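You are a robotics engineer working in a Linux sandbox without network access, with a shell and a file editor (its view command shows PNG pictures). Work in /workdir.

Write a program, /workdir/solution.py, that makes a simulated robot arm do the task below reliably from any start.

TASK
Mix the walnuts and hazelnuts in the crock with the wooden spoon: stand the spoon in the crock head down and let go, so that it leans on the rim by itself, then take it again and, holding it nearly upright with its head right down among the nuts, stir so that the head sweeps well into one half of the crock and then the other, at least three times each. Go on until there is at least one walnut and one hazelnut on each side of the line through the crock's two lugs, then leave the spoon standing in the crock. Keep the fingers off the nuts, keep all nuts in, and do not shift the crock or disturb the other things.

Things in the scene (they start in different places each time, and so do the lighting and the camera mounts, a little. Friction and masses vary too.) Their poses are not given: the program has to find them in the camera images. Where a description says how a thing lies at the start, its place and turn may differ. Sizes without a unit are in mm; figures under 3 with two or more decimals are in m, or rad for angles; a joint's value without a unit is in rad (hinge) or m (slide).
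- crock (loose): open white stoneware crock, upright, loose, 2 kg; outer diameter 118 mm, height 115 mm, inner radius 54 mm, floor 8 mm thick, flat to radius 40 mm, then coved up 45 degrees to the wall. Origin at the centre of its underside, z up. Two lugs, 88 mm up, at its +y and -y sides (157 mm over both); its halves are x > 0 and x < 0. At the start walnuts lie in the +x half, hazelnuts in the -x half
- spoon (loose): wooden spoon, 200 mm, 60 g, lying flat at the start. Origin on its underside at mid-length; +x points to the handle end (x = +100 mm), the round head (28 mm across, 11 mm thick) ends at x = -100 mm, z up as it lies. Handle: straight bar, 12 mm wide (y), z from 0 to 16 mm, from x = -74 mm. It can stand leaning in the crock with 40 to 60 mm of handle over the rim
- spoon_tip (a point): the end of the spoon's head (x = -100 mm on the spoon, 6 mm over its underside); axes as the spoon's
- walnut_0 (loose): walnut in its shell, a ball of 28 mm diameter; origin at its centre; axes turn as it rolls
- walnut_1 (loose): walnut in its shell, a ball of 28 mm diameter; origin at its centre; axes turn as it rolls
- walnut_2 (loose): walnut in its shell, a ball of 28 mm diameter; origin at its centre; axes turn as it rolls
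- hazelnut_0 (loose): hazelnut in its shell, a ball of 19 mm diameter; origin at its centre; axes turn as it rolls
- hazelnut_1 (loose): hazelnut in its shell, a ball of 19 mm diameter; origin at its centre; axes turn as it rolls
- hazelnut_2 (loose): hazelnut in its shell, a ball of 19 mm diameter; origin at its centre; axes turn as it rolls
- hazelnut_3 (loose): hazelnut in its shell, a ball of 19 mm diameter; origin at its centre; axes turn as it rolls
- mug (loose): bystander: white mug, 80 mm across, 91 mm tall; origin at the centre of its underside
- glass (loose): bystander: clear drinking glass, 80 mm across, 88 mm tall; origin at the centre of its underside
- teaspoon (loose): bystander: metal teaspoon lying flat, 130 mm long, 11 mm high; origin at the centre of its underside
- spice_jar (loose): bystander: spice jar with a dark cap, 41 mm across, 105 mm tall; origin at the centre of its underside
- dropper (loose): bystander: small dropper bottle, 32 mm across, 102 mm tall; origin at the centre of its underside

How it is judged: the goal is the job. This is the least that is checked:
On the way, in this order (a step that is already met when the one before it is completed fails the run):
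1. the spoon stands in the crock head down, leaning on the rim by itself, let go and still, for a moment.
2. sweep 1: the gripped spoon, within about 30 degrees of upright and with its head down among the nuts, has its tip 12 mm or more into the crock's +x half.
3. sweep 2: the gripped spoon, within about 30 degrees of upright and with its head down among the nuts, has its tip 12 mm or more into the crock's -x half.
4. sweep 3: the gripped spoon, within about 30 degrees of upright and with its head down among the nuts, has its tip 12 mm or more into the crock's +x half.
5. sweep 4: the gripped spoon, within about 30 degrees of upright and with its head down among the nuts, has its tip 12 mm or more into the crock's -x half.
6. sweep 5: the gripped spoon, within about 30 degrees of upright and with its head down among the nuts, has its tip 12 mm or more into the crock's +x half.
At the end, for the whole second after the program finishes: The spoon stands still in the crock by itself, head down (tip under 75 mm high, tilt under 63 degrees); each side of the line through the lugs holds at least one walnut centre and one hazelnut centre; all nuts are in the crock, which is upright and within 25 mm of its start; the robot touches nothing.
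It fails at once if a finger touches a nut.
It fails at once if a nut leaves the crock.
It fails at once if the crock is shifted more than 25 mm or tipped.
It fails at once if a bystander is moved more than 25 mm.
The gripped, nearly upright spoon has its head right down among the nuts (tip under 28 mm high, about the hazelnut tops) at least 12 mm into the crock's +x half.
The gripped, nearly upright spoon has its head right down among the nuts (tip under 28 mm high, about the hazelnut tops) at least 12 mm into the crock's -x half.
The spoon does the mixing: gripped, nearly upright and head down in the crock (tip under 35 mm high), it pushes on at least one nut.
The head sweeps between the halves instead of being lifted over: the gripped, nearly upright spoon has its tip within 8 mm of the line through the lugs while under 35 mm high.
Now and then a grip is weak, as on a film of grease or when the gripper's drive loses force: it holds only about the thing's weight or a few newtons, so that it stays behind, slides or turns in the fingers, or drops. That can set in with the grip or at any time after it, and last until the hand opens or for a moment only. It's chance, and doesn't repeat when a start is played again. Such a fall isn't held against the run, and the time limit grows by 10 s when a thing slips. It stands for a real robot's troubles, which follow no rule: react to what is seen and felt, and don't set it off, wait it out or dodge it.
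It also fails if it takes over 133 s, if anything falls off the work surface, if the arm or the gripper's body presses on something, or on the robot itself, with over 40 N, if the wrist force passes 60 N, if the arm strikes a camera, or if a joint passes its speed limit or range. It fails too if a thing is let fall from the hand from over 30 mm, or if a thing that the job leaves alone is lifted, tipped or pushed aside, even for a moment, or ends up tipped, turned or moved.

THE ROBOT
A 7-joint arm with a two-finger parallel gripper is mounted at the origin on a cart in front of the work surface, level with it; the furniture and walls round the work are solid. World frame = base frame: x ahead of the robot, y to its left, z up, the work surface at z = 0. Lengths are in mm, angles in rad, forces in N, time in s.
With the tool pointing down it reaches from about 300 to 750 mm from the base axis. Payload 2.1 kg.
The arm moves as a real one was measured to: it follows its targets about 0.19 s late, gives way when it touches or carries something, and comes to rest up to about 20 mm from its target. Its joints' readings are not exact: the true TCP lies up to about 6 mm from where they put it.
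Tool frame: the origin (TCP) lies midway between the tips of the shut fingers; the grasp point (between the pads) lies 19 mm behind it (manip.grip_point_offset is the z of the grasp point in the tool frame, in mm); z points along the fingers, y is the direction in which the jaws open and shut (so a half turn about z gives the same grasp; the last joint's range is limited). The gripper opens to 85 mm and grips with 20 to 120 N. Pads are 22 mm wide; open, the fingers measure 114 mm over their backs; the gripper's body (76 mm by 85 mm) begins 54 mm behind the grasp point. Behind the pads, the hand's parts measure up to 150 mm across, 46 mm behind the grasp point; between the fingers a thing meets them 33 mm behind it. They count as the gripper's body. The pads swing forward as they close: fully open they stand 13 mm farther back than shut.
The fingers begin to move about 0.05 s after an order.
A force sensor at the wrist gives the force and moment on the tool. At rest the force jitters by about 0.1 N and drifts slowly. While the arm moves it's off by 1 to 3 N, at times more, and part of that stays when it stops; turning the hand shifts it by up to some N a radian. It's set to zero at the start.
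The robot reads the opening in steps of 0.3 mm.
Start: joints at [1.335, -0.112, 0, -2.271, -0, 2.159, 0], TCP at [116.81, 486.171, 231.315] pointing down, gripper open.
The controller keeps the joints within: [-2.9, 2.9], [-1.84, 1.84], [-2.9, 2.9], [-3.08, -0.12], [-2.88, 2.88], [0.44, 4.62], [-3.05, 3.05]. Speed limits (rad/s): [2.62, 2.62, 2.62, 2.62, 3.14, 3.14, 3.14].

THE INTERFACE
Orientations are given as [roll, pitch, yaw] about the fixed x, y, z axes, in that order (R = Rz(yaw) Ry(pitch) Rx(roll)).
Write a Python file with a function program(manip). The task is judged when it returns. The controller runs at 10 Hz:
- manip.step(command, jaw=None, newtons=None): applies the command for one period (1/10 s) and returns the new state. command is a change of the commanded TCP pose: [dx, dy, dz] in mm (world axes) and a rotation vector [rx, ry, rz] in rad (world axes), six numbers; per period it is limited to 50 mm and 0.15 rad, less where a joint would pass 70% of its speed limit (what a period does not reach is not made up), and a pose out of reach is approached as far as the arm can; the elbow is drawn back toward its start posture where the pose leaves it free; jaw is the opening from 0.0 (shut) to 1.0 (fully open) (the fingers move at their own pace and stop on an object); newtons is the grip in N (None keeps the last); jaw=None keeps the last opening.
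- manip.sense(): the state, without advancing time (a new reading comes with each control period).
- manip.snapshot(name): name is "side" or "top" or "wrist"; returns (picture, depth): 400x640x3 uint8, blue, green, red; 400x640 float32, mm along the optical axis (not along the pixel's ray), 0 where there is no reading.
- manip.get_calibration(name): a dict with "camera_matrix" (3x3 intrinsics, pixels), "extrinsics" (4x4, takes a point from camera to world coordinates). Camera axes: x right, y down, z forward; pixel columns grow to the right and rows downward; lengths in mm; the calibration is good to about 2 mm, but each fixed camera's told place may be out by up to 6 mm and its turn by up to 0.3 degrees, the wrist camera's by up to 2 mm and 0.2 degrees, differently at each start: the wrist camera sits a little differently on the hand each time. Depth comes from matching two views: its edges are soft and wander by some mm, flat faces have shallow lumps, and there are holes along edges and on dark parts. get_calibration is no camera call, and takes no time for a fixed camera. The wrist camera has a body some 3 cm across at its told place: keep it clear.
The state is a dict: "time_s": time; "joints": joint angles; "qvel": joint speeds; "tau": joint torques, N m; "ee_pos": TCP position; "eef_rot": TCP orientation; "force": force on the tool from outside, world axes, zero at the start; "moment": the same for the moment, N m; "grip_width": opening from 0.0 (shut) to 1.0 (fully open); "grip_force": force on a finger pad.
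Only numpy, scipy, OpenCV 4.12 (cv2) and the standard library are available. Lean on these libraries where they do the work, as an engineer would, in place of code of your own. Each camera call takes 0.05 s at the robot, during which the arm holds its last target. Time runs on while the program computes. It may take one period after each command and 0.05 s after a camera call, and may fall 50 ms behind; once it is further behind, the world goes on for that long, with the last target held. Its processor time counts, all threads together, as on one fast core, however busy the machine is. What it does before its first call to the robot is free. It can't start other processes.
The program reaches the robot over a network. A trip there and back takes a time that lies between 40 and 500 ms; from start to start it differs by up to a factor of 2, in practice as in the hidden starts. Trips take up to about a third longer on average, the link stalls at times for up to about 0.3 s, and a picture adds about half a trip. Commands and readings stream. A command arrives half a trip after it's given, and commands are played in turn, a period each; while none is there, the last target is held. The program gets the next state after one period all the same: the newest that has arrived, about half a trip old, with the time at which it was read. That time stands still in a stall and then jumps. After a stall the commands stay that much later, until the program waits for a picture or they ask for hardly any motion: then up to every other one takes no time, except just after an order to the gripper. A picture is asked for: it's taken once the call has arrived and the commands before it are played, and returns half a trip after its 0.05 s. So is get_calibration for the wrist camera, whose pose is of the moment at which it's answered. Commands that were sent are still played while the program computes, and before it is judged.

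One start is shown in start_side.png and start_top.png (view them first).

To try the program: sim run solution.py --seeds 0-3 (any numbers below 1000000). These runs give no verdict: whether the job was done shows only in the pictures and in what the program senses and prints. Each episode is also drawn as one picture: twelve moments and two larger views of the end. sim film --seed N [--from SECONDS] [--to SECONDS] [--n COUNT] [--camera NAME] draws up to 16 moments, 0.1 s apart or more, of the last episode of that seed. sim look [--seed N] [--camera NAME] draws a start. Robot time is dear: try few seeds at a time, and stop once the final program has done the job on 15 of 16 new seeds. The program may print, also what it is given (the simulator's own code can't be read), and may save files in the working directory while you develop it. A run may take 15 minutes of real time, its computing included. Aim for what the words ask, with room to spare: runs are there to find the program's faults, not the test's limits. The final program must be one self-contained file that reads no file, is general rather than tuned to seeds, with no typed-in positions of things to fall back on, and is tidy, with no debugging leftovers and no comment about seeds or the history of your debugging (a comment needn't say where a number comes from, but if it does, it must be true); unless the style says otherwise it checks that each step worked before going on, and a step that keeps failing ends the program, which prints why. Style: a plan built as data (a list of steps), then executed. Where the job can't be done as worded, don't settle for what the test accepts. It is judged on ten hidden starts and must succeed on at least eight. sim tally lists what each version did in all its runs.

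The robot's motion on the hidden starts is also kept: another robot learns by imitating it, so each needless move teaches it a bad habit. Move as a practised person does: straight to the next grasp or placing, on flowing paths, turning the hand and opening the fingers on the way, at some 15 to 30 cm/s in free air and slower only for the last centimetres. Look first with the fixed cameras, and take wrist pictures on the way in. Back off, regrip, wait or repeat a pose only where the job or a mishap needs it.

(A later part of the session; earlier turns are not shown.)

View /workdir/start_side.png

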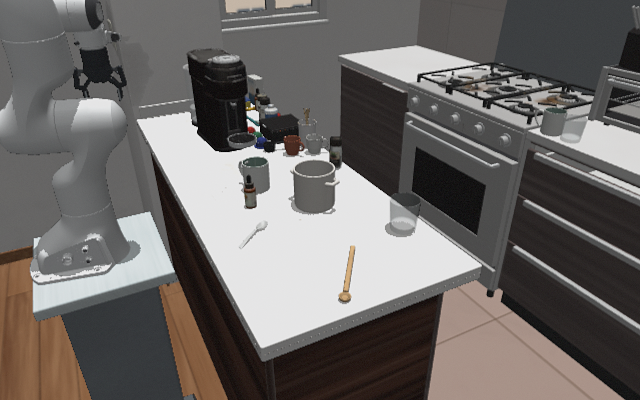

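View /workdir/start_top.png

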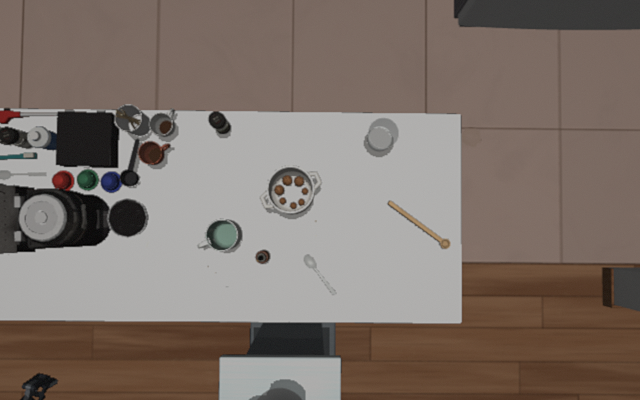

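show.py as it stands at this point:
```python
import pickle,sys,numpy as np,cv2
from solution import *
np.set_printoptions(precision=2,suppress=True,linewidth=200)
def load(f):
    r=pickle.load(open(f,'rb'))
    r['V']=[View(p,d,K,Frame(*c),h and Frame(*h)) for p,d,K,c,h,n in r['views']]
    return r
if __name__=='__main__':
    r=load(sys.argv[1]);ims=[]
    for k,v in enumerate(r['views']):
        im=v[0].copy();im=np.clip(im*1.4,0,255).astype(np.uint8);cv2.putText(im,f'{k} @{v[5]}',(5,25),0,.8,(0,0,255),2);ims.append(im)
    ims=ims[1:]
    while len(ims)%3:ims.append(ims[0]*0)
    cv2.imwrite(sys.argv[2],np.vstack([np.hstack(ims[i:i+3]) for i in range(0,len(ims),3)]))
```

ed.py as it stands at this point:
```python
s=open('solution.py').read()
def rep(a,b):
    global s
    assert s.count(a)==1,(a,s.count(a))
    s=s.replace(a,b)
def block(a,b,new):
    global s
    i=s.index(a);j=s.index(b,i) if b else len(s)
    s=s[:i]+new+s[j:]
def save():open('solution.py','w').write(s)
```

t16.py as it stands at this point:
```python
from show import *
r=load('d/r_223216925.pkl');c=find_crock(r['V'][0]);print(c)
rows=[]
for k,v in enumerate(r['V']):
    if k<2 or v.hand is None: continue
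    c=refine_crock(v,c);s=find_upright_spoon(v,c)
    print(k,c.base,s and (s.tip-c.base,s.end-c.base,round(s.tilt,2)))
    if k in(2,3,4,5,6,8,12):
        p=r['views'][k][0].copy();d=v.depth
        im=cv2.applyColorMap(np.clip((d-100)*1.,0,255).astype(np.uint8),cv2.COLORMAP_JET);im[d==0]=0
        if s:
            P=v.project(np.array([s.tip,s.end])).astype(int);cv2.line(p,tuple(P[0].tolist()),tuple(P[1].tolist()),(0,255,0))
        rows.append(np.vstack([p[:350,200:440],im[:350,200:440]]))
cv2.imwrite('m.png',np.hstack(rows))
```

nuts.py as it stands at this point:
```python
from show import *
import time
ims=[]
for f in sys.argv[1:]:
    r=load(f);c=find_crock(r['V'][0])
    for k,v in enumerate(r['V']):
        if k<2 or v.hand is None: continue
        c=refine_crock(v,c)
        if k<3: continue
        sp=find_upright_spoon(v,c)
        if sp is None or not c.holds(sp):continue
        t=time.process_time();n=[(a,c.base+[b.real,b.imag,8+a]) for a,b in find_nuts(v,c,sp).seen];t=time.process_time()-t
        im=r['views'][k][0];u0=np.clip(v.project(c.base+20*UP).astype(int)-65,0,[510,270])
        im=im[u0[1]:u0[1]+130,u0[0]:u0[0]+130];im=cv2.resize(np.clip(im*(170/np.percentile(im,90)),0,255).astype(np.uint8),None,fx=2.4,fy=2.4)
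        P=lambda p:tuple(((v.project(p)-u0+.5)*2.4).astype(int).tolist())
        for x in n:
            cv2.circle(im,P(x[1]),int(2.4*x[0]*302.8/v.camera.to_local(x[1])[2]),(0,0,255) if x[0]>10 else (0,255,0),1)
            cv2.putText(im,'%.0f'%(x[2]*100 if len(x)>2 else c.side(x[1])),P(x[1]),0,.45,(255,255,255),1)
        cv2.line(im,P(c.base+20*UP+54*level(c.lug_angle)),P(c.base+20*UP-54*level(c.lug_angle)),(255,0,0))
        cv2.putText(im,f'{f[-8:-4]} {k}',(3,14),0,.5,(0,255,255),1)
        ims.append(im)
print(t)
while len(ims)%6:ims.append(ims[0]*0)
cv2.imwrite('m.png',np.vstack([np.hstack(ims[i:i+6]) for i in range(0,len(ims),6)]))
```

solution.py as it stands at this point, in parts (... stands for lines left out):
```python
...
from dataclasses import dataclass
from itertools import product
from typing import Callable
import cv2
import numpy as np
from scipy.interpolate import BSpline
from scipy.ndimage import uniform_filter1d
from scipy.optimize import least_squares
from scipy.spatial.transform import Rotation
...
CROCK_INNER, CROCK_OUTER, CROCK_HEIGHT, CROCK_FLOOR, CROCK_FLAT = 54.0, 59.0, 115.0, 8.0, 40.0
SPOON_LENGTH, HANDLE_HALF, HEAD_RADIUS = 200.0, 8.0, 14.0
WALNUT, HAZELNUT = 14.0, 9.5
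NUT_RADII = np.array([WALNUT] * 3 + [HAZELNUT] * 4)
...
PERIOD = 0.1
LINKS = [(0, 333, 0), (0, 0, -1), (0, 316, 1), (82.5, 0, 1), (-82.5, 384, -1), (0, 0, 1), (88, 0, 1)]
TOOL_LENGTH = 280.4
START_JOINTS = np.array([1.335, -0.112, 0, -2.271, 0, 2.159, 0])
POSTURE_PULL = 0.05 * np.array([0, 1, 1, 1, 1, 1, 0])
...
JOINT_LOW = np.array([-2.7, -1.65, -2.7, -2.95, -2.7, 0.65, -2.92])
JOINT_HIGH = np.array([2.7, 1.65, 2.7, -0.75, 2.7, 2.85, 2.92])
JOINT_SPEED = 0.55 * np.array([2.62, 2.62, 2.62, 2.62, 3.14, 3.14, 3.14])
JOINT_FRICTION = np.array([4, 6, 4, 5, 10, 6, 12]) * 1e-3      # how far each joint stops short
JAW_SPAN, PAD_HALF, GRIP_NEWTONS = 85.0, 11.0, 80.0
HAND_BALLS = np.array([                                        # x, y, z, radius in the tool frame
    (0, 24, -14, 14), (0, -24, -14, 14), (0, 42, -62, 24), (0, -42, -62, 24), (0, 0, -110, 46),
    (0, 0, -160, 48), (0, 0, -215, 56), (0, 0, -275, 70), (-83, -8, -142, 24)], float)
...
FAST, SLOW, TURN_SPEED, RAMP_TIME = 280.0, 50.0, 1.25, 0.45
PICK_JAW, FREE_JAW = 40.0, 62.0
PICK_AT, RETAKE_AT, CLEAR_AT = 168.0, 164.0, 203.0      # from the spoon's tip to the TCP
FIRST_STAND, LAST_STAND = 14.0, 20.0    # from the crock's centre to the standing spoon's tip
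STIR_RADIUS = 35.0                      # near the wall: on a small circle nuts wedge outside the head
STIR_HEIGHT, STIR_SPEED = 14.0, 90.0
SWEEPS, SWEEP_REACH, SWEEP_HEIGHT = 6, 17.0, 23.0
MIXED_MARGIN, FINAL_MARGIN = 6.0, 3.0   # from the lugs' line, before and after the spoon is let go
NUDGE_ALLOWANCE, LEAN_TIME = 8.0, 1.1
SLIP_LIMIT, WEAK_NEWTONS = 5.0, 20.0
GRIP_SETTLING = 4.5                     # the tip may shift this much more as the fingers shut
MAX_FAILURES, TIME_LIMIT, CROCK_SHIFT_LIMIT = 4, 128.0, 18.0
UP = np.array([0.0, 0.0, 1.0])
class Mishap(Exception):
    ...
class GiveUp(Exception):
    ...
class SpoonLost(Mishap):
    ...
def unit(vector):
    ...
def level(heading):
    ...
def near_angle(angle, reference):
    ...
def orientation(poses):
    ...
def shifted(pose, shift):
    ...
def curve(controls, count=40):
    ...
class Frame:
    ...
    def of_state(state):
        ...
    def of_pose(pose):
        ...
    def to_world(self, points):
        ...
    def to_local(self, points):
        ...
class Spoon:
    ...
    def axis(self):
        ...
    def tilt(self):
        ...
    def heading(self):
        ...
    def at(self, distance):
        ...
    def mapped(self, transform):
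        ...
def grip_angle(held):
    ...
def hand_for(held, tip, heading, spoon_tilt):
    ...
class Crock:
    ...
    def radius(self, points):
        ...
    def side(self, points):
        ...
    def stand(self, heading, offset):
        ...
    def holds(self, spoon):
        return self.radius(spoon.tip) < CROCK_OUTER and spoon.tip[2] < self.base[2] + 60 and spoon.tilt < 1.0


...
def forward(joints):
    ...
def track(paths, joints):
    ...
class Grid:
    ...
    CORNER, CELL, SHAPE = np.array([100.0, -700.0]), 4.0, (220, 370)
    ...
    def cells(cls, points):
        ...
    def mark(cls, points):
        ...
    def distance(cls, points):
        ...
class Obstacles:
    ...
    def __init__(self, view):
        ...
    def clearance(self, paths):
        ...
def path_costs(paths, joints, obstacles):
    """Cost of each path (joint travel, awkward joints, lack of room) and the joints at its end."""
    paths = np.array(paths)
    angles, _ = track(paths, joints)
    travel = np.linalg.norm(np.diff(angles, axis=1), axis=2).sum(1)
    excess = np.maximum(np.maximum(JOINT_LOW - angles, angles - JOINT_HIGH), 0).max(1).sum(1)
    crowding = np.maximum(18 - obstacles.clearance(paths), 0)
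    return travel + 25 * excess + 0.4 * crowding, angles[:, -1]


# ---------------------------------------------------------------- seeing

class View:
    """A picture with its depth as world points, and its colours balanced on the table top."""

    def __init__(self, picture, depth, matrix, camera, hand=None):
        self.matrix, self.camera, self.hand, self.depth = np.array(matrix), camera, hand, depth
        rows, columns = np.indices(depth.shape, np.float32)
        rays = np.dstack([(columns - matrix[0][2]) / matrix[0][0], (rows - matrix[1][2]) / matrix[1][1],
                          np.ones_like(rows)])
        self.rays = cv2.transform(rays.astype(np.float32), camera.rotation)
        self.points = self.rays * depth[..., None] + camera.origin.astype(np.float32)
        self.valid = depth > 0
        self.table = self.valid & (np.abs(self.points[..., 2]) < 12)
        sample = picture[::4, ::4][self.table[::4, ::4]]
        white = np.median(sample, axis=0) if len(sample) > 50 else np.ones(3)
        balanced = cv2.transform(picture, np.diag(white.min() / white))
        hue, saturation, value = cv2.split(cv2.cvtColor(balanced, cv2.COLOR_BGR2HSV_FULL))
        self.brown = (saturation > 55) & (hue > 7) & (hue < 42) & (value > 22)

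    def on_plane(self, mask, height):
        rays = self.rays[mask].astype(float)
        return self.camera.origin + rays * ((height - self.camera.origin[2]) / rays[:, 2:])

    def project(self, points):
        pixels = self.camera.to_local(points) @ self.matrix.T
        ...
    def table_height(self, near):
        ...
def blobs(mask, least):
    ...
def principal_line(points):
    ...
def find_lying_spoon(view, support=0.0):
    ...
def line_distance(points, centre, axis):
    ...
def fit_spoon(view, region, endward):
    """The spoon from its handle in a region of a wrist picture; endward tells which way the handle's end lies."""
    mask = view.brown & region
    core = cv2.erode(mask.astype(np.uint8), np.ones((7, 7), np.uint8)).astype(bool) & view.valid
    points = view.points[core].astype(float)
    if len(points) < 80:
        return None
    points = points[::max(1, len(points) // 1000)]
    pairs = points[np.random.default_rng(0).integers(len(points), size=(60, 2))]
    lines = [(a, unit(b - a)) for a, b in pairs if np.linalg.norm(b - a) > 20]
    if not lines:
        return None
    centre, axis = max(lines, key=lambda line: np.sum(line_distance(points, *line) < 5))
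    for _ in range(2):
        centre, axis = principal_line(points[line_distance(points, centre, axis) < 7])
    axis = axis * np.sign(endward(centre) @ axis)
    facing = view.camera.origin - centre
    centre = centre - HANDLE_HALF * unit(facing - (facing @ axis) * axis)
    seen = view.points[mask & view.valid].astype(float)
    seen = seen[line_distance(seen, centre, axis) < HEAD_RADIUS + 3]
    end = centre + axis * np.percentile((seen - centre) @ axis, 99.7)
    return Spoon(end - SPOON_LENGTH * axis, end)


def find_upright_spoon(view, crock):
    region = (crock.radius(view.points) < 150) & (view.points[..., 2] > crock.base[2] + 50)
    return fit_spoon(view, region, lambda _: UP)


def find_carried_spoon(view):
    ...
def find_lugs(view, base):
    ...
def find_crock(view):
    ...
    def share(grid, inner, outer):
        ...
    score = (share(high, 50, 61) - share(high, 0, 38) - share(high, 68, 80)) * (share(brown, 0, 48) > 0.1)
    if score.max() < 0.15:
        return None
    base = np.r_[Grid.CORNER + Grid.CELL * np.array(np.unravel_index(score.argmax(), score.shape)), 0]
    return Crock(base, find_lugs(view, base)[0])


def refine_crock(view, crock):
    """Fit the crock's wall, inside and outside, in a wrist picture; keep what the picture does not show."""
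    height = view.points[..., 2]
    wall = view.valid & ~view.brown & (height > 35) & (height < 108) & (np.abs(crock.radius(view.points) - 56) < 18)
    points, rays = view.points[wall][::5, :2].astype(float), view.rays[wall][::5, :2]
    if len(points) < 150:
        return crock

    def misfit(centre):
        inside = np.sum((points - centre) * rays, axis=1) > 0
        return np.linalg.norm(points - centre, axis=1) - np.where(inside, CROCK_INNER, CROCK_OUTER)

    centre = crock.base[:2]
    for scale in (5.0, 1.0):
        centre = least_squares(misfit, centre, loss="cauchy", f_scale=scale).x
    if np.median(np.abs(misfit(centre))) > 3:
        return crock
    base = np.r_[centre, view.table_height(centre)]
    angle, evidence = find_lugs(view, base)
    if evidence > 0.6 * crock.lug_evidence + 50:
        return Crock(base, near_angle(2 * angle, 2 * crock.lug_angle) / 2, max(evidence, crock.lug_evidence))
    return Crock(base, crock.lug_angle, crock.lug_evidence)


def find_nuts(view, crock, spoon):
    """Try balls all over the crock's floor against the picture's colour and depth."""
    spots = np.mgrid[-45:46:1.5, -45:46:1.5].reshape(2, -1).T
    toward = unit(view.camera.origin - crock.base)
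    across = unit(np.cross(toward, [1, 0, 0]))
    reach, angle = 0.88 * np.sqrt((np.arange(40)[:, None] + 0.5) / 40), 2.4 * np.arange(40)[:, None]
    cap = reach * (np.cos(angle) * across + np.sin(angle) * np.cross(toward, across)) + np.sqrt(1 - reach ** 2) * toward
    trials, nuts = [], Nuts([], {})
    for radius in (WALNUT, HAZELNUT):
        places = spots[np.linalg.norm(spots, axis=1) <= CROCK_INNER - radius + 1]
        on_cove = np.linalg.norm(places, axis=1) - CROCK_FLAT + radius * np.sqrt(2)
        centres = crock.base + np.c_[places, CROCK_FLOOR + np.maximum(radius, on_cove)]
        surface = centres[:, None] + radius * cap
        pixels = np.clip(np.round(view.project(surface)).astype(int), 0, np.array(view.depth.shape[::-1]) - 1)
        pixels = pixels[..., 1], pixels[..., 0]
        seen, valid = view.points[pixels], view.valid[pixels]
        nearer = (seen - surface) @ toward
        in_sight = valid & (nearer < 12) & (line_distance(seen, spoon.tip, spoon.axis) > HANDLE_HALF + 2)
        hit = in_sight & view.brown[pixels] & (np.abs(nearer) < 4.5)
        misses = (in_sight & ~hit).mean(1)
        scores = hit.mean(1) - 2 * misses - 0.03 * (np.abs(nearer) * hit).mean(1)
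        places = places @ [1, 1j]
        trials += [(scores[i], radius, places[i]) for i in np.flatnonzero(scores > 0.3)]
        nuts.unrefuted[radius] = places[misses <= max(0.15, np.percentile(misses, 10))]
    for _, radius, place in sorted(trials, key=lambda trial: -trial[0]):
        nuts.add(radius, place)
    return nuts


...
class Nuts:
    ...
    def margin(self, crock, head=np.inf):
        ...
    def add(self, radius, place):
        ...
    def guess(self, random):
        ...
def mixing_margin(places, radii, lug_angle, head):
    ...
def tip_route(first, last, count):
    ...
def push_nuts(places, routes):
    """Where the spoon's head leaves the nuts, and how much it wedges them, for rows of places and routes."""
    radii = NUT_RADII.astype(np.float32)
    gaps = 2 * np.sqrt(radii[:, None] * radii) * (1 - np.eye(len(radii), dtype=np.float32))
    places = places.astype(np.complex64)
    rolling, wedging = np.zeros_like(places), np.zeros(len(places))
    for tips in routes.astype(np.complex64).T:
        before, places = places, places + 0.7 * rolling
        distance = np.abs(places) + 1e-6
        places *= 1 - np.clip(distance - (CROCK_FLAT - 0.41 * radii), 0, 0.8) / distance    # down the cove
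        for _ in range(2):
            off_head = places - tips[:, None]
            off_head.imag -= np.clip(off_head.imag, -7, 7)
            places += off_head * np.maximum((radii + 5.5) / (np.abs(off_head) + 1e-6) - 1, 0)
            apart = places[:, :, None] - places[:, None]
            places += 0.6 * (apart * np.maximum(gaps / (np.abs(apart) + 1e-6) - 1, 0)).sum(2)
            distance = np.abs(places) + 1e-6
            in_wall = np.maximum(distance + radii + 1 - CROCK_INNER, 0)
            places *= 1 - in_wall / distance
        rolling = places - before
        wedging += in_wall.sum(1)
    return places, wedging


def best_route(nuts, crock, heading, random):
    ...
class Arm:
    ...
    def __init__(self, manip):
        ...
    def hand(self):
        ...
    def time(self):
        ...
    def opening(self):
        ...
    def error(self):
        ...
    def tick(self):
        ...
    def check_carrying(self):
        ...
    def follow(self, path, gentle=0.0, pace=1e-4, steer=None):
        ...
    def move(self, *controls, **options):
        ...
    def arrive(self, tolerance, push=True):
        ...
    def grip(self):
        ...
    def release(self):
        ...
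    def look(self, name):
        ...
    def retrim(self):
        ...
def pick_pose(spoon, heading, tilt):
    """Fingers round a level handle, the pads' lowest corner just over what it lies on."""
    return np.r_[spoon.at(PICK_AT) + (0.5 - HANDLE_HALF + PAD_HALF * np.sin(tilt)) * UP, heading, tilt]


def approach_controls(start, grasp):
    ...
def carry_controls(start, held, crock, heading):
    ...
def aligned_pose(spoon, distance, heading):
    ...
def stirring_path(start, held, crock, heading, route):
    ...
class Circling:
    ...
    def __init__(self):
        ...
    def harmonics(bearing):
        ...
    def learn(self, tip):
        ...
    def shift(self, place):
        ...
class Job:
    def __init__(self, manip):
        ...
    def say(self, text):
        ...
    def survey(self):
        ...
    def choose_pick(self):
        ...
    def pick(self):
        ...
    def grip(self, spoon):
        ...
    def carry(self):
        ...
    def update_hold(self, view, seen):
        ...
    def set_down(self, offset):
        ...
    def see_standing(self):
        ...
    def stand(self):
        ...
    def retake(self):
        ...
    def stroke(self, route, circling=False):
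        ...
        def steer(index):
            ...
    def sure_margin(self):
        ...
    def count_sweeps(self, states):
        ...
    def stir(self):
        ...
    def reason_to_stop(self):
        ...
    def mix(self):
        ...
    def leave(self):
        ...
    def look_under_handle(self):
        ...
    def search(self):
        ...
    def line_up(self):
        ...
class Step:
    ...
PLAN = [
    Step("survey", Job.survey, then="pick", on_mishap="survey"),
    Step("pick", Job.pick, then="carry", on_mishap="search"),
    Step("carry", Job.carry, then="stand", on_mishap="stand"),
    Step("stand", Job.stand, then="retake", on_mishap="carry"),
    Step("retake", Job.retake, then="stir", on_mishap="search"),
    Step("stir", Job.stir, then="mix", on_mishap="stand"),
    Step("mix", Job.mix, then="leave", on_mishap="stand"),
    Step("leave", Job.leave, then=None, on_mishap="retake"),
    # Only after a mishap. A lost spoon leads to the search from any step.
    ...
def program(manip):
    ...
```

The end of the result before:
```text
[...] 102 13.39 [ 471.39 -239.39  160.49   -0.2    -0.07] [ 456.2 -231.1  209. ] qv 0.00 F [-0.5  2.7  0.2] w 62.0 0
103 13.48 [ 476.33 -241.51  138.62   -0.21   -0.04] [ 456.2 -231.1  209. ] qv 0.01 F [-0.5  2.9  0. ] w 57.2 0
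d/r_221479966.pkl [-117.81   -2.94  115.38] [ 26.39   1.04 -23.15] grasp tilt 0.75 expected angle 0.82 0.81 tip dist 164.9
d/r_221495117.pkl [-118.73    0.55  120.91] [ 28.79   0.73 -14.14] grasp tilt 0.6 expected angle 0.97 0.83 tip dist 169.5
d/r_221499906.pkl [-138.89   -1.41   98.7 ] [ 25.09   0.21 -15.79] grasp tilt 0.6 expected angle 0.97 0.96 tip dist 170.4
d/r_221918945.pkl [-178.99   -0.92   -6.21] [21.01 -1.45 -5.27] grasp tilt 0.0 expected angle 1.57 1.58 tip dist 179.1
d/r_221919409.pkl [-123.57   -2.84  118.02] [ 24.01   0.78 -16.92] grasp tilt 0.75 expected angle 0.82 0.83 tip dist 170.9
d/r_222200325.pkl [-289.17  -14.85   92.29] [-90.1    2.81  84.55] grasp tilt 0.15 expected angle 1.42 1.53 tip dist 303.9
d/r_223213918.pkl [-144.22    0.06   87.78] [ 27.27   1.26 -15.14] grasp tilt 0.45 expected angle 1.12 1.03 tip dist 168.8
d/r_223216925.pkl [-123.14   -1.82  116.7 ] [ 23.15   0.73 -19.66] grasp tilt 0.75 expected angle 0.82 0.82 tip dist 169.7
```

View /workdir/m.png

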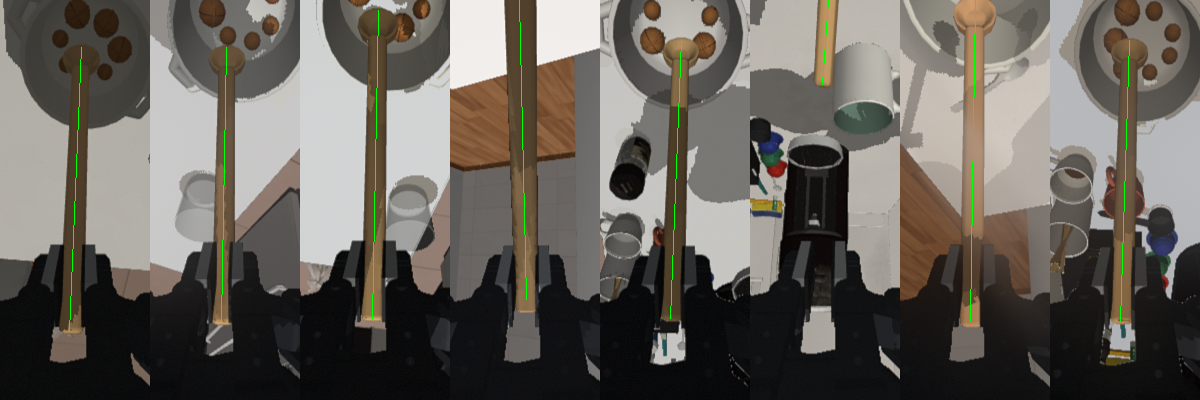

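```bash
cd /workdir && cat > t18.py <<'E'
from show import *
import glob
def hsv(p,m):
    white=np.median(p[m],axis=0);b=cv2.transform(p,np.diag(white.min()/white));return [x.astype(int) for x in cv2.split(cv2.cvtColor(b,cv2.COLOR_BGR2HSV_FULL))]
P=lambda x,q:np.percentile(x,q).astype(int) if len(x) else None
for f in sorted(glob.glob('d/r_*.pkl')):
    r=load(f);c=find_crock(r['V'][0]);n=0
    for k,v in enumerate(r['V']):
        if k<2 or v.hand is None: continue
        c=refine_crock(v,c);sp=find_upright_spoon(v,c)
        if k not in(3,5,7) or sp is None:continue
        p=r['views'][k][0];z=v.points[...,2]-c.base[2];rad=c.radius(v.points);ld=line_distance(v.points,sp.tip,sp.axis)
        er=lambda m,s=5:cv2.erode(m.astype(np.uint8),np.ones((s,s),np.uint8))>0
        wall=v.valid&(z>40)&(z<105)&(abs(rad-54)<6)&(ld>15)
        floor=er(v.valid&(abs(z-8)<5)&(rad<40)&(ld>17),3)
        nut=er(v.valid&(z>20)&(z<40)&(rad<44)&(ld>17),3)
        spoon=er(v.valid&(ld<10)&(z>50)&(z<140))
        loc=v.hand.to_local(v.points);grip=er(v.valid&(np.linalg.norm(loc,axis=-1)<60)&(ld>13)&(ld<35))
        h,s,val=hsv(p,wall);s2=s*((h>7)&(h<42));ht,st,vt=hsv(p,v.table);ch=st*vt//255;w=(ht>7)&(ht<42)
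        print(f[-8:-4],k,'wallWB: floor',P(s2[floor],[50,90]),'wall',P(s2[wall],[90,98]),'nut',P(s2[nut],[10,50]),'hue',P(h[nut],[5,95]),'| tableWB spoon s',P(st[spoon],[5,50]),'ch',P(ch[spoon],[5,50]),'v',P(vt[spoon],[5]),'grip s',P((st*w)[grip],[95]),'ch',P((ch*w)[grip],[95]),'wall',P((st*w)[wall],[95]))
E
python t18.py
```

```text
7286 3 wallWB: floor [0 0] wall [0 0] nut [104 121] hue [14 18] | tableWB spoon s [93 99] ch [21 24] v [57] grip s [0] ch [0] wall [8]
7286 5 wallWB: floor [0 0] wall [0 9] nut [112 136] hue [14 19] | tableWB spoon s [ 96 104] ch [19 22] v [52] grip s [0] ch [0] wall [9]
7286 7 wallWB: floor [0 0] wall [0 0] nut [107 135] hue [14 18] | tableWB spoon s [ 96 103] ch [19 22] v [52] grip s [0] ch [0] wall [10]
2379 3 wallWB: floor [0 0] wall [0 0] nut [155 159] hue [17 19] | tableWB spoon s [111 116] ch [32 34] v [73] grip s [0] ch [0] wall [0]
2379 5 wallWB: floor [0 0] wall [0 0] nut [151 159] hue [16 20] | tableWB spoon s [113 118] ch [23 25] v [52] grip s [0] ch [0] wall [0]
2379 7 wallWB: floor [0 0] wall [0 0] nut [152 159] hue [16 19] | tableWB spoon s [111 116] ch [23 24] v [52] grip s [0] ch [0] wall [0]
5879 3 wallWB: floor [0 0] wall [0 0] nut [161 168] hue [18 21] | tableWB spoon s [117 123] ch [25 27] v [56] grip s [0] ch [0] wall [0]
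5879 5 wallWB: floor [0 0] wall [0 0] nut [158 165] hue [18 21] | tableWB spoon s [115 123] ch [23 25] v [52] grip s [0] ch [0] wall [0]
5989 3 wallWB: floor [0 0] wall [0 0] nut [152 155] hue [18 21] | tableWB spoon s [109 111] ch [47 49] v [110] grip s [0] ch [0] wall [14]
5989 5 wallWB: floor [0 0] wall [ 9 10] nut [152 159] hue [18 22] | tableWB spoon s [110 115] ch [26 27] v [61] grip s [0] ch [0] wall [14]
5989 7 wallWB: floor [0 0] wall [ 9 10] nut [153 161] hue [18 21] | tableWB spoon s [111 115] ch [26 27] v [60] grip s [0] ch [0] wall [14]
9835 3 wallWB: floor [0 0] wall [0 8] nut [159 165] hue [18 21] | tableWB spoon s [123 126] ch [39 45] v [82] grip s [0] ch [0] wall [34]
9835 5 wallWB: floor [0 0] wall [0 0] nut [160 166] hue [19 21] | tableWB spoon s [121 125] ch [27 30] v [57] grip s [0] ch [0] wall [31]
9835 7 wallWB: floor [0 0] wall [0 0] nut [158 164] hue [19 21] | tableWB spoon s [121 125] ch [27 29] v [57] grip s [9] ch [1] wall [34]
1033 3 wallWB: floor [0 0] wall [0 0] nut [142 148] hue [18 20] | tableWB spoon s [110 115] ch [37 47] v [86] grip s [23] ch [1] wall [14]
1033 5 wallWB: floor [0 0] wall [0 0] nut [127 140] hue [17 20] | tableWB spoon s [103 112] ch [24 28] v [62] grip s [0] ch [0] wall [15]
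1033 7 wallWB: floor [0 0] wall [0 0] nut [127 140] hue [16 20] | tableWB spoon s [103 110] ch [25 28] v [62] grip s [0] ch [0] wall [15]
9966 3 wallWB: floor [0 0] wall [0 0] nut [152 155] hue [18 21] | tableWB spoon s [109 111] ch [47 49] v [110] grip s [0] ch [0] wall [14]
9966 5 wallWB: floor [0 0] wall [0 0] nut [151 158] hue [18 22] | tableWB spoon s [110 114] ch [27 28] v [63] grip s [0] ch [0] wall [14]
5117 3 wallWB: floor [0 0] wall [0 0] nut [142 148] hue [18 20] | tableWB spoon s [113 115] ch [43 47] v [98] grip s [22] ch [1] wall [14]
5117 5 wallWB: floor [0 0] wall [0 0] nut [132 146] hue [16 19] | tableWB spoon s [101 110] ch [24 28] v [62] grip s [0] ch [0] wall [15]
5117 7 wallWB: floor [0 0] wall [0 0] nut [125 139] hue [17 20] | tableWB spoon s [102 110] ch [23 25] v [57] grip s [0] ch [0] wall [14]
9906 3 wallWB: floor [0 0] wall [0 8] nut [159 165] hue [18 21] | tableWB spoon s [123 126] ch [40 45] v [83] grip s [0] ch [0] wall [34]
9906 5 wallWB: floor [0 0] wall [ 0 10] nut [111 164] hue [18 24] | tableWB spoon s [121 125] ch [27 29] v [56] grip s [0] ch [0] wall [30]
9906 7 wallWB: floor [0 0] wall [0 0] nut [154 163] hue [19 24] | tableWB spoon s [121 127] ch [27 29] v [56] grip s [10] ch [2] wall [34]
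8945 3 wallWB: floor [0 0] wall [0 0] nut [148 169] hue [18 21] | tableWB spoon s [108 113] ch [23 32] v [52] grip s [0] ch [0] wall [0]
8945 5 wallWB: floor [0 0] wall [0 0] nut [164 170] hue [18 21] | tableWB spoon s [112 121] ch [18 19] v [40] grip s [0] ch [0] wall [0]
8945 7 wallWB: floor [0 0] wall [ 0 12] nut [136 174] hue [17 21] | tableWB spoon s [109 115] ch [21 25] v [49] grip s None ch None wall [0]
9409 3 wallWB: floor [0 0] wall [0 0] nut [157 162] hue [19 21] | tableWB spoon s [118 121] ch [48 52] v [101] grip s [0] ch [0] wall [17]
9409 5 wallWB: floor [0 0] wall [ 0 11] nut [161 166] hue [18 21] | tableWB spoon s [121 125] ch [28 30] v [59] grip s [0] ch [0] wall [16]
9409 7 wallWB: floor [0 0] wall [0 0] nut [158 161] hue [18 21] | tableWB spoon s [117 120] ch [44 47] v [94] grip s None ch None wall [16]
2181 5 wallWB: floor [0 0] wall [0 0] nut [155 163] hue [19 22] | tableWB spoon s [120 122] ch [52 58] v [109] grip s [0] ch [0] wall [13]
2181 7 wallWB: floor [0 0] wall [0 0] nut [152 163] hue [19 22] | tableWB spoon s [120 122] ch [47 57] v [97] grip s None ch None wall [14]
5859 5 wallWB: floor [0 0] wall [0 0] nut [157 161] hue [19 21] | tableWB spoon s [110 114] ch [35 38] v [80] grip s [0] ch [0] wall [18]
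5859 7 wallWB: floor [0 0] wall [0 0] nut [158 164] hue [19 22] | tableWB spoon s [111 118] ch [20 23] v [45] grip s [0] ch [0] wall [18]
0325 3 wallWB: floor None wall None nut None hue None | tableWB spoon s [112 112] ch [73 74] v [166] grip s None ch None wall None
0325 5 wallWB: floor [0 0] wall [0 0] nut [136 164] hue [19 25] | tableWB spoon s [113 116] ch [34 55] v [76] grip s None ch None wall [5]
0325 7 wallWB: floor [0 0] wall [0 0] nut [159 168] hue [18 22] | tableWB spoon s [116 120] ch [29 36] v [65] grip s [0] ch [0] wall [7]
3770 7 wallWB: floor [0 0] wall [0 0] nut [156 160] hue [20 23] | tableWB spoon s None ch None v None grip s [0] ch [0] wall [0]
3918 3 wallWB: floor [ 7 11] wall [ 0 11] nut [39 50] hue [12 19] | tableWB spoon s [69 92] ch [21 38] v [81] grip s [0] ch [0] wall [13]
3918 5 wallWB: floor [11 11] wall [0 7] nut [38 51] hue [12 19] | tableWB spoon s [82 92] ch [27 38] v [84] grip s [0] ch [0] wall [10]
3918 7 wallWB: floor [ 0 10] wall [0 9] nut [27 42] hue [12 21] | tableWB spoon s [72 83] ch [23 28] v [81] grip s [20] ch [3] wall [12]
6925 3 wallWB: floor [0 0] wall [0 0] nut [117 133] hue [17 19] | tableWB spoon s [113 117] ch [39 42] v [89] grip s [44] ch [4] wall [32]
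6925 5 wallWB: floor None wall [0 6] nut None hue None | tableWB spoon s [31 88] ch [14 23] v [67] grip s None ch None wall [33]
6925 7 wallWB: floor [0 0] wall [ 0 10] nut [121 137] hue [18 20] | tableWB spoon s [112 116] ch [38 42] v [88] grip s [34] ch [3] wall [31]
9175 5 wallWB: floor [0 0] wall [0 0] nut [167 173] hue [20 23] | tableWB spoon s [114 117] ch [37 41] v [83] grip s [0] ch [0] wall [14]
9175 7 wallWB: floor [0 0] wall [0 0] nut [142 170] hue [19 23] | tableWB spoon s [115 125] ch [21 24] v [44] grip s [0] ch [0] wall [14]
numpy/_core/fromnumeric.py:3860: RuntimeWarning: Mean of empty slice.
  return _methods._mean(a, axis=axis, dtype=dtype,
numpy/_core/_methods.py:136: RuntimeWarning: invalid value encountered in divide
  ret = um.true_divide(
```

```bash
cd /workdir && cp solution.py v2.py && cat > edit12.py <<'E'
from ed import *
import ed
rep('''    """A picture with its depth as world points, and its colours balanced on the table top."""
''','''    """A picture with its depth as world points."""
''')
rep('''        self.matrix, self.camera, self.hand, self.depth = np.array(matrix), camera, hand, depth
''','''        self.picture, self.depth, self.matrix, self.camera, self.hand = picture, depth, np.array(matrix), camera, hand
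''')
block('''        sample = picture[::4''','''    def on_plane''','''        self.brown = self.browner_than(self.table, 55)

    def browner_than(self, white_thing, least_saturation):
        """The brown pixels, with the colours balanced on a thing known to be white."""
        sample = self.picture[::4, ::4][white_thing[::4, ::4]]
        white = np.median(sample, axis=0) + 1 if len(sample) > 20 else np.ones(3)
        balanced = cv2.transform(self.picture, np.diag(white.min() / white))
        hue, saturation, value = cv2.split(cv2.cvtColor(balanced, cv2.COLOR_BGR2HSV_FULL))
        return (saturation > least_saturation) & (hue > 7) & (hue < 42) & (value > 22)

''')
block('''    for _ in range(2):
        centre, axis = principal_line(points[''','''def find_upright_spoon''','''    for _ in range(2):
        handle = points[line_distance(points, centre, axis) < 7]
        centre, axis = principal_line(handle)
    axis = axis * np.sign(endward(centre) @ axis)
    facing = view.camera.origin - centre
    centre = centre - HANDLE_HALF * unit(facing - (facing @ axis) * axis)
    seen = view.points[mask & view.valid].astype(float)
    along = np.sort((seen[line_distance(seen, centre, axis) < HEAD_RADIUS + 3] - centre) @ axis)
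    # What lies beyond a gap is some other brown thing.
    gaps = (np.diff(along, append=np.inf) > 4) & (along >= np.percentile((handle - centre) @ axis, 90))
    end = centre + axis * np.percentile(along[:gaps.argmax() + 1], 99.7)
    return Spoon(end - SPOON_LENGTH * axis, end)


''')
rep('''def refine_crock(view, crock):
    """Fit the crock's wall, inside and outside, in a wrist picture; keep what the picture does not show."""
    height = view.points[..., 2]
    wall = view.valid & ~view.brown & (height > 35) & (height < 108) & (np.abs(crock.radius(view.points) - 56) < 18)
''','''def crock_wall(view, crock):
    height = view.points[..., 2]
    return view.valid & ~view.brown & (height > 35) & (height < 108) & (np.abs(crock.radius(view.points) - 56) < 18)


def refine_crock(view, crock):
    """Fit the crock's wall, inside and outside, in a wrist picture; keep what the picture does not show."""
    wall = crock_wall(view, crock)
''')
rep('''    trials, nuts = [], Nuts([], {})
''','''    brown = view.browner_than(crock_wall(view, crock), 20)      # glare can leave nuts in the shade nearly grey
    trials, nuts = [], Nuts([], {})
''')
rep("hit = in_sight & view.brown[pixels]","hit = in_sight & brown[pixels]")
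rep("self.base[2] + 60 and","self.base[2] + 50 and")
rep("(0.5 - HANDLE_HALF + PAD_HALF","(1.5 - HANDLE_HALF + PAD_HALF")
save()
E
python edit12.py && python t16.py && python nuts.py d/r_223213918.pkl d/r_223216925.pkl d/r_223219175.pkl d/r_221499906.pkl d/r_221918945.pkl
cat > t19.py <<'E'
from show import *
import glob
for f in sorted(glob.glob('d/r_*.pkl')):
    r=load(f);view=r['V'][0]
    height = view.points[..., 2]
    high = Grid.mark(view.points[view.valid & (height > 55) & (height < 135)]).astype(np.float32)
    brown = Grid.mark(view.points[view.valid & view.brown & (height > 0) & (height < 55)]).astype(np.float32)
    radius = np.hypot(*np.mgrid[-20:21, -20:21]) * Grid.CELL
    def share(grid, inner, outer):
        ring = ((radius >= inner) & (radius <= outer)).astype(np.float32)
        return cv2.filter2D(grid, -1, ring / ring.sum())
    s=share(high, 50, 61) - share(high, 0, 38) - share(high, 68, 80);b=share(brown,0,48);c=find_crock(view);i,j=Grid.cells(c.base)
    t=s[i,j];s[max(i-10,0):i+10,j-10:j+10]=0;print(f,round(t,2),round(b[i,j],2),'other',s.max().round(2))
E
python t19.py; cat seeds.py
```

View /workdir/m.png

```text
Crock(base=array([676., 128.,   0.]), lug_angle=np.float64(1.5725268004013964), lug_evidence=0)
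2 [670.51 128.54   6.21] (array([  8.8 , -19.52, 139.11]), array([  5.38,  77.72, 313.85]), np.float64(0.51))
3 [674.75 128.19   7.38] (array([ -7.24, -30.45,  11.21]), array([ -5.74,  86.31, 173.59]), np.float64(0.62))
4 [672.93 130.33   5.55] (array([ -7.25, -30.34,  11.08]), array([ -5.78,  86.19, 173.62]), np.float64(0.62))
5 [671.76 128.38   6.7 ] (array([-4.69, -8.36, -1.38]), array([ -6.56,  79.89, 178.09]), np.float64(0.46))
6 [672.74 129.73   4.52] (array([-10.73, -12.5 ,  13.27]), array([ -9.73,  -0.36, 212.9 ]), np.float64(0.06))
7 [672.33 131.04   4.89] (array([ -4.99, -26.33,  11.33]), array([ -9.42,  86.01, 176.74]), np.float64(0.6))
8 [672.56 130.65   5.54] (array([ -4.22, -26.08,  11.19]), array([ -9.83,  86.15, 176.63]), np.float64(0.6))
11 [670.88 132.44   3.08] (array([ -5.4 , -23.02,   9.69]), array([ -8.58,  85.64, 177.56]), np.float64(0.57))
12 [675.39 132.34   8.17] (array([ -4.34, -25.46,  11.37]), array([-10.75,  85.88, 177.39]), np.float64(0.59))
13 [672.44 130.77   5.56] (array([ -4.62, -26.51,  11.54]), array([ -9.79,  86.47, 176.49]), np.float64(0.6))
16 [670.95 132.1    3.24] (array([ -5.72, -23.93,   9.5 ]), array([ -8.31,  85.14, 177.13]), np.float64(0.58))
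17 [674.62 131.74   7.52] (array([ -4.44, -25.73,  11.45]), array([-10.52,  86.09, 177.16]), np.float64(0.59))
0.17650234099999906
d/r_220597286.pkl 0.34 0.41 other 0.16
d/r_220602379.pkl 0.53 0.37 other 0.17
d/r_220925879.pkl 0.55 0.37 other 0.17
d/r_221075989.pkl 0.39 0.35 other 0.15
d/r_221109835.pkl 0.54 0.35 other 0.16
d/r_221111033.pkl 0.44 0.38 other 0.18
d/r_221479966.pkl 0.39 0.35 other 0.15
d/r_221495117.pkl 0.44 0.38 other 0.18
d/r_221499906.pkl 0.57 0.36 other 0.16
d/r_221918945.pkl 0.42 0.36 other 0.15
d/r_221919409.pkl 0.54 0.39 other 0.18
d/r_221922181.pkl 0.67 0.34 other 0.19
d/r_221945859.pkl 0.55 0.37 other 0.16
d/r_222200325.pkl 0.41 0.38 other 0.2
d/r_222223770.pkl 0.58 0.36 other 0.2
d/r_223213918.pkl 0.3 0.39 other 0.18
d/r_223216925.pkl 0.54 0.38 other 0.2
d/r_223219175.pkl 0.37 0.38 other 0.15
import subprocess,cv2,numpy as np
for s in range(100,140):
    f=subprocess.run(f'sim look --seed {s} --camera top',shell=True,capture_output=True,text=True).stdout.split()[-1]
    p=cv2.imread(f);h=cv2.cvtColor(p,cv2.COLOR_BGR2HSV);m=(h[...,1]>60)&(h[...,0]>12)&(h[...,0]<30)&(h[...,2]>90);m[:110]=0;m[312:]=0;m[:,:300]=0;m[:,462:]=0
    n,l,st,_=cv2.connectedComponentsWithStats(m.astype(np.uint8));v,u=np.nonzero(l==1+st[1:,4].argmax())
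    P=np.c_[545-(v-205)*2.66,-82-(u-321)*2.66];c=P.mean(0);a=np.linalg.eigh(np.cov(P.T))[1][:,1];t=(P-c)@a;w=(P-c)@[-a[1],a[0]]
    if w[t<t.min()+28].std()>w[t>t.max()-28].std():a=-a
    g=c-70*a;print(s,c.round(),'rel %.0f'%((np.degrees(np.arctan2(a[1],a[0])-np.arctan2(g[1],g[0]))+180)%360-180),len(v))
```

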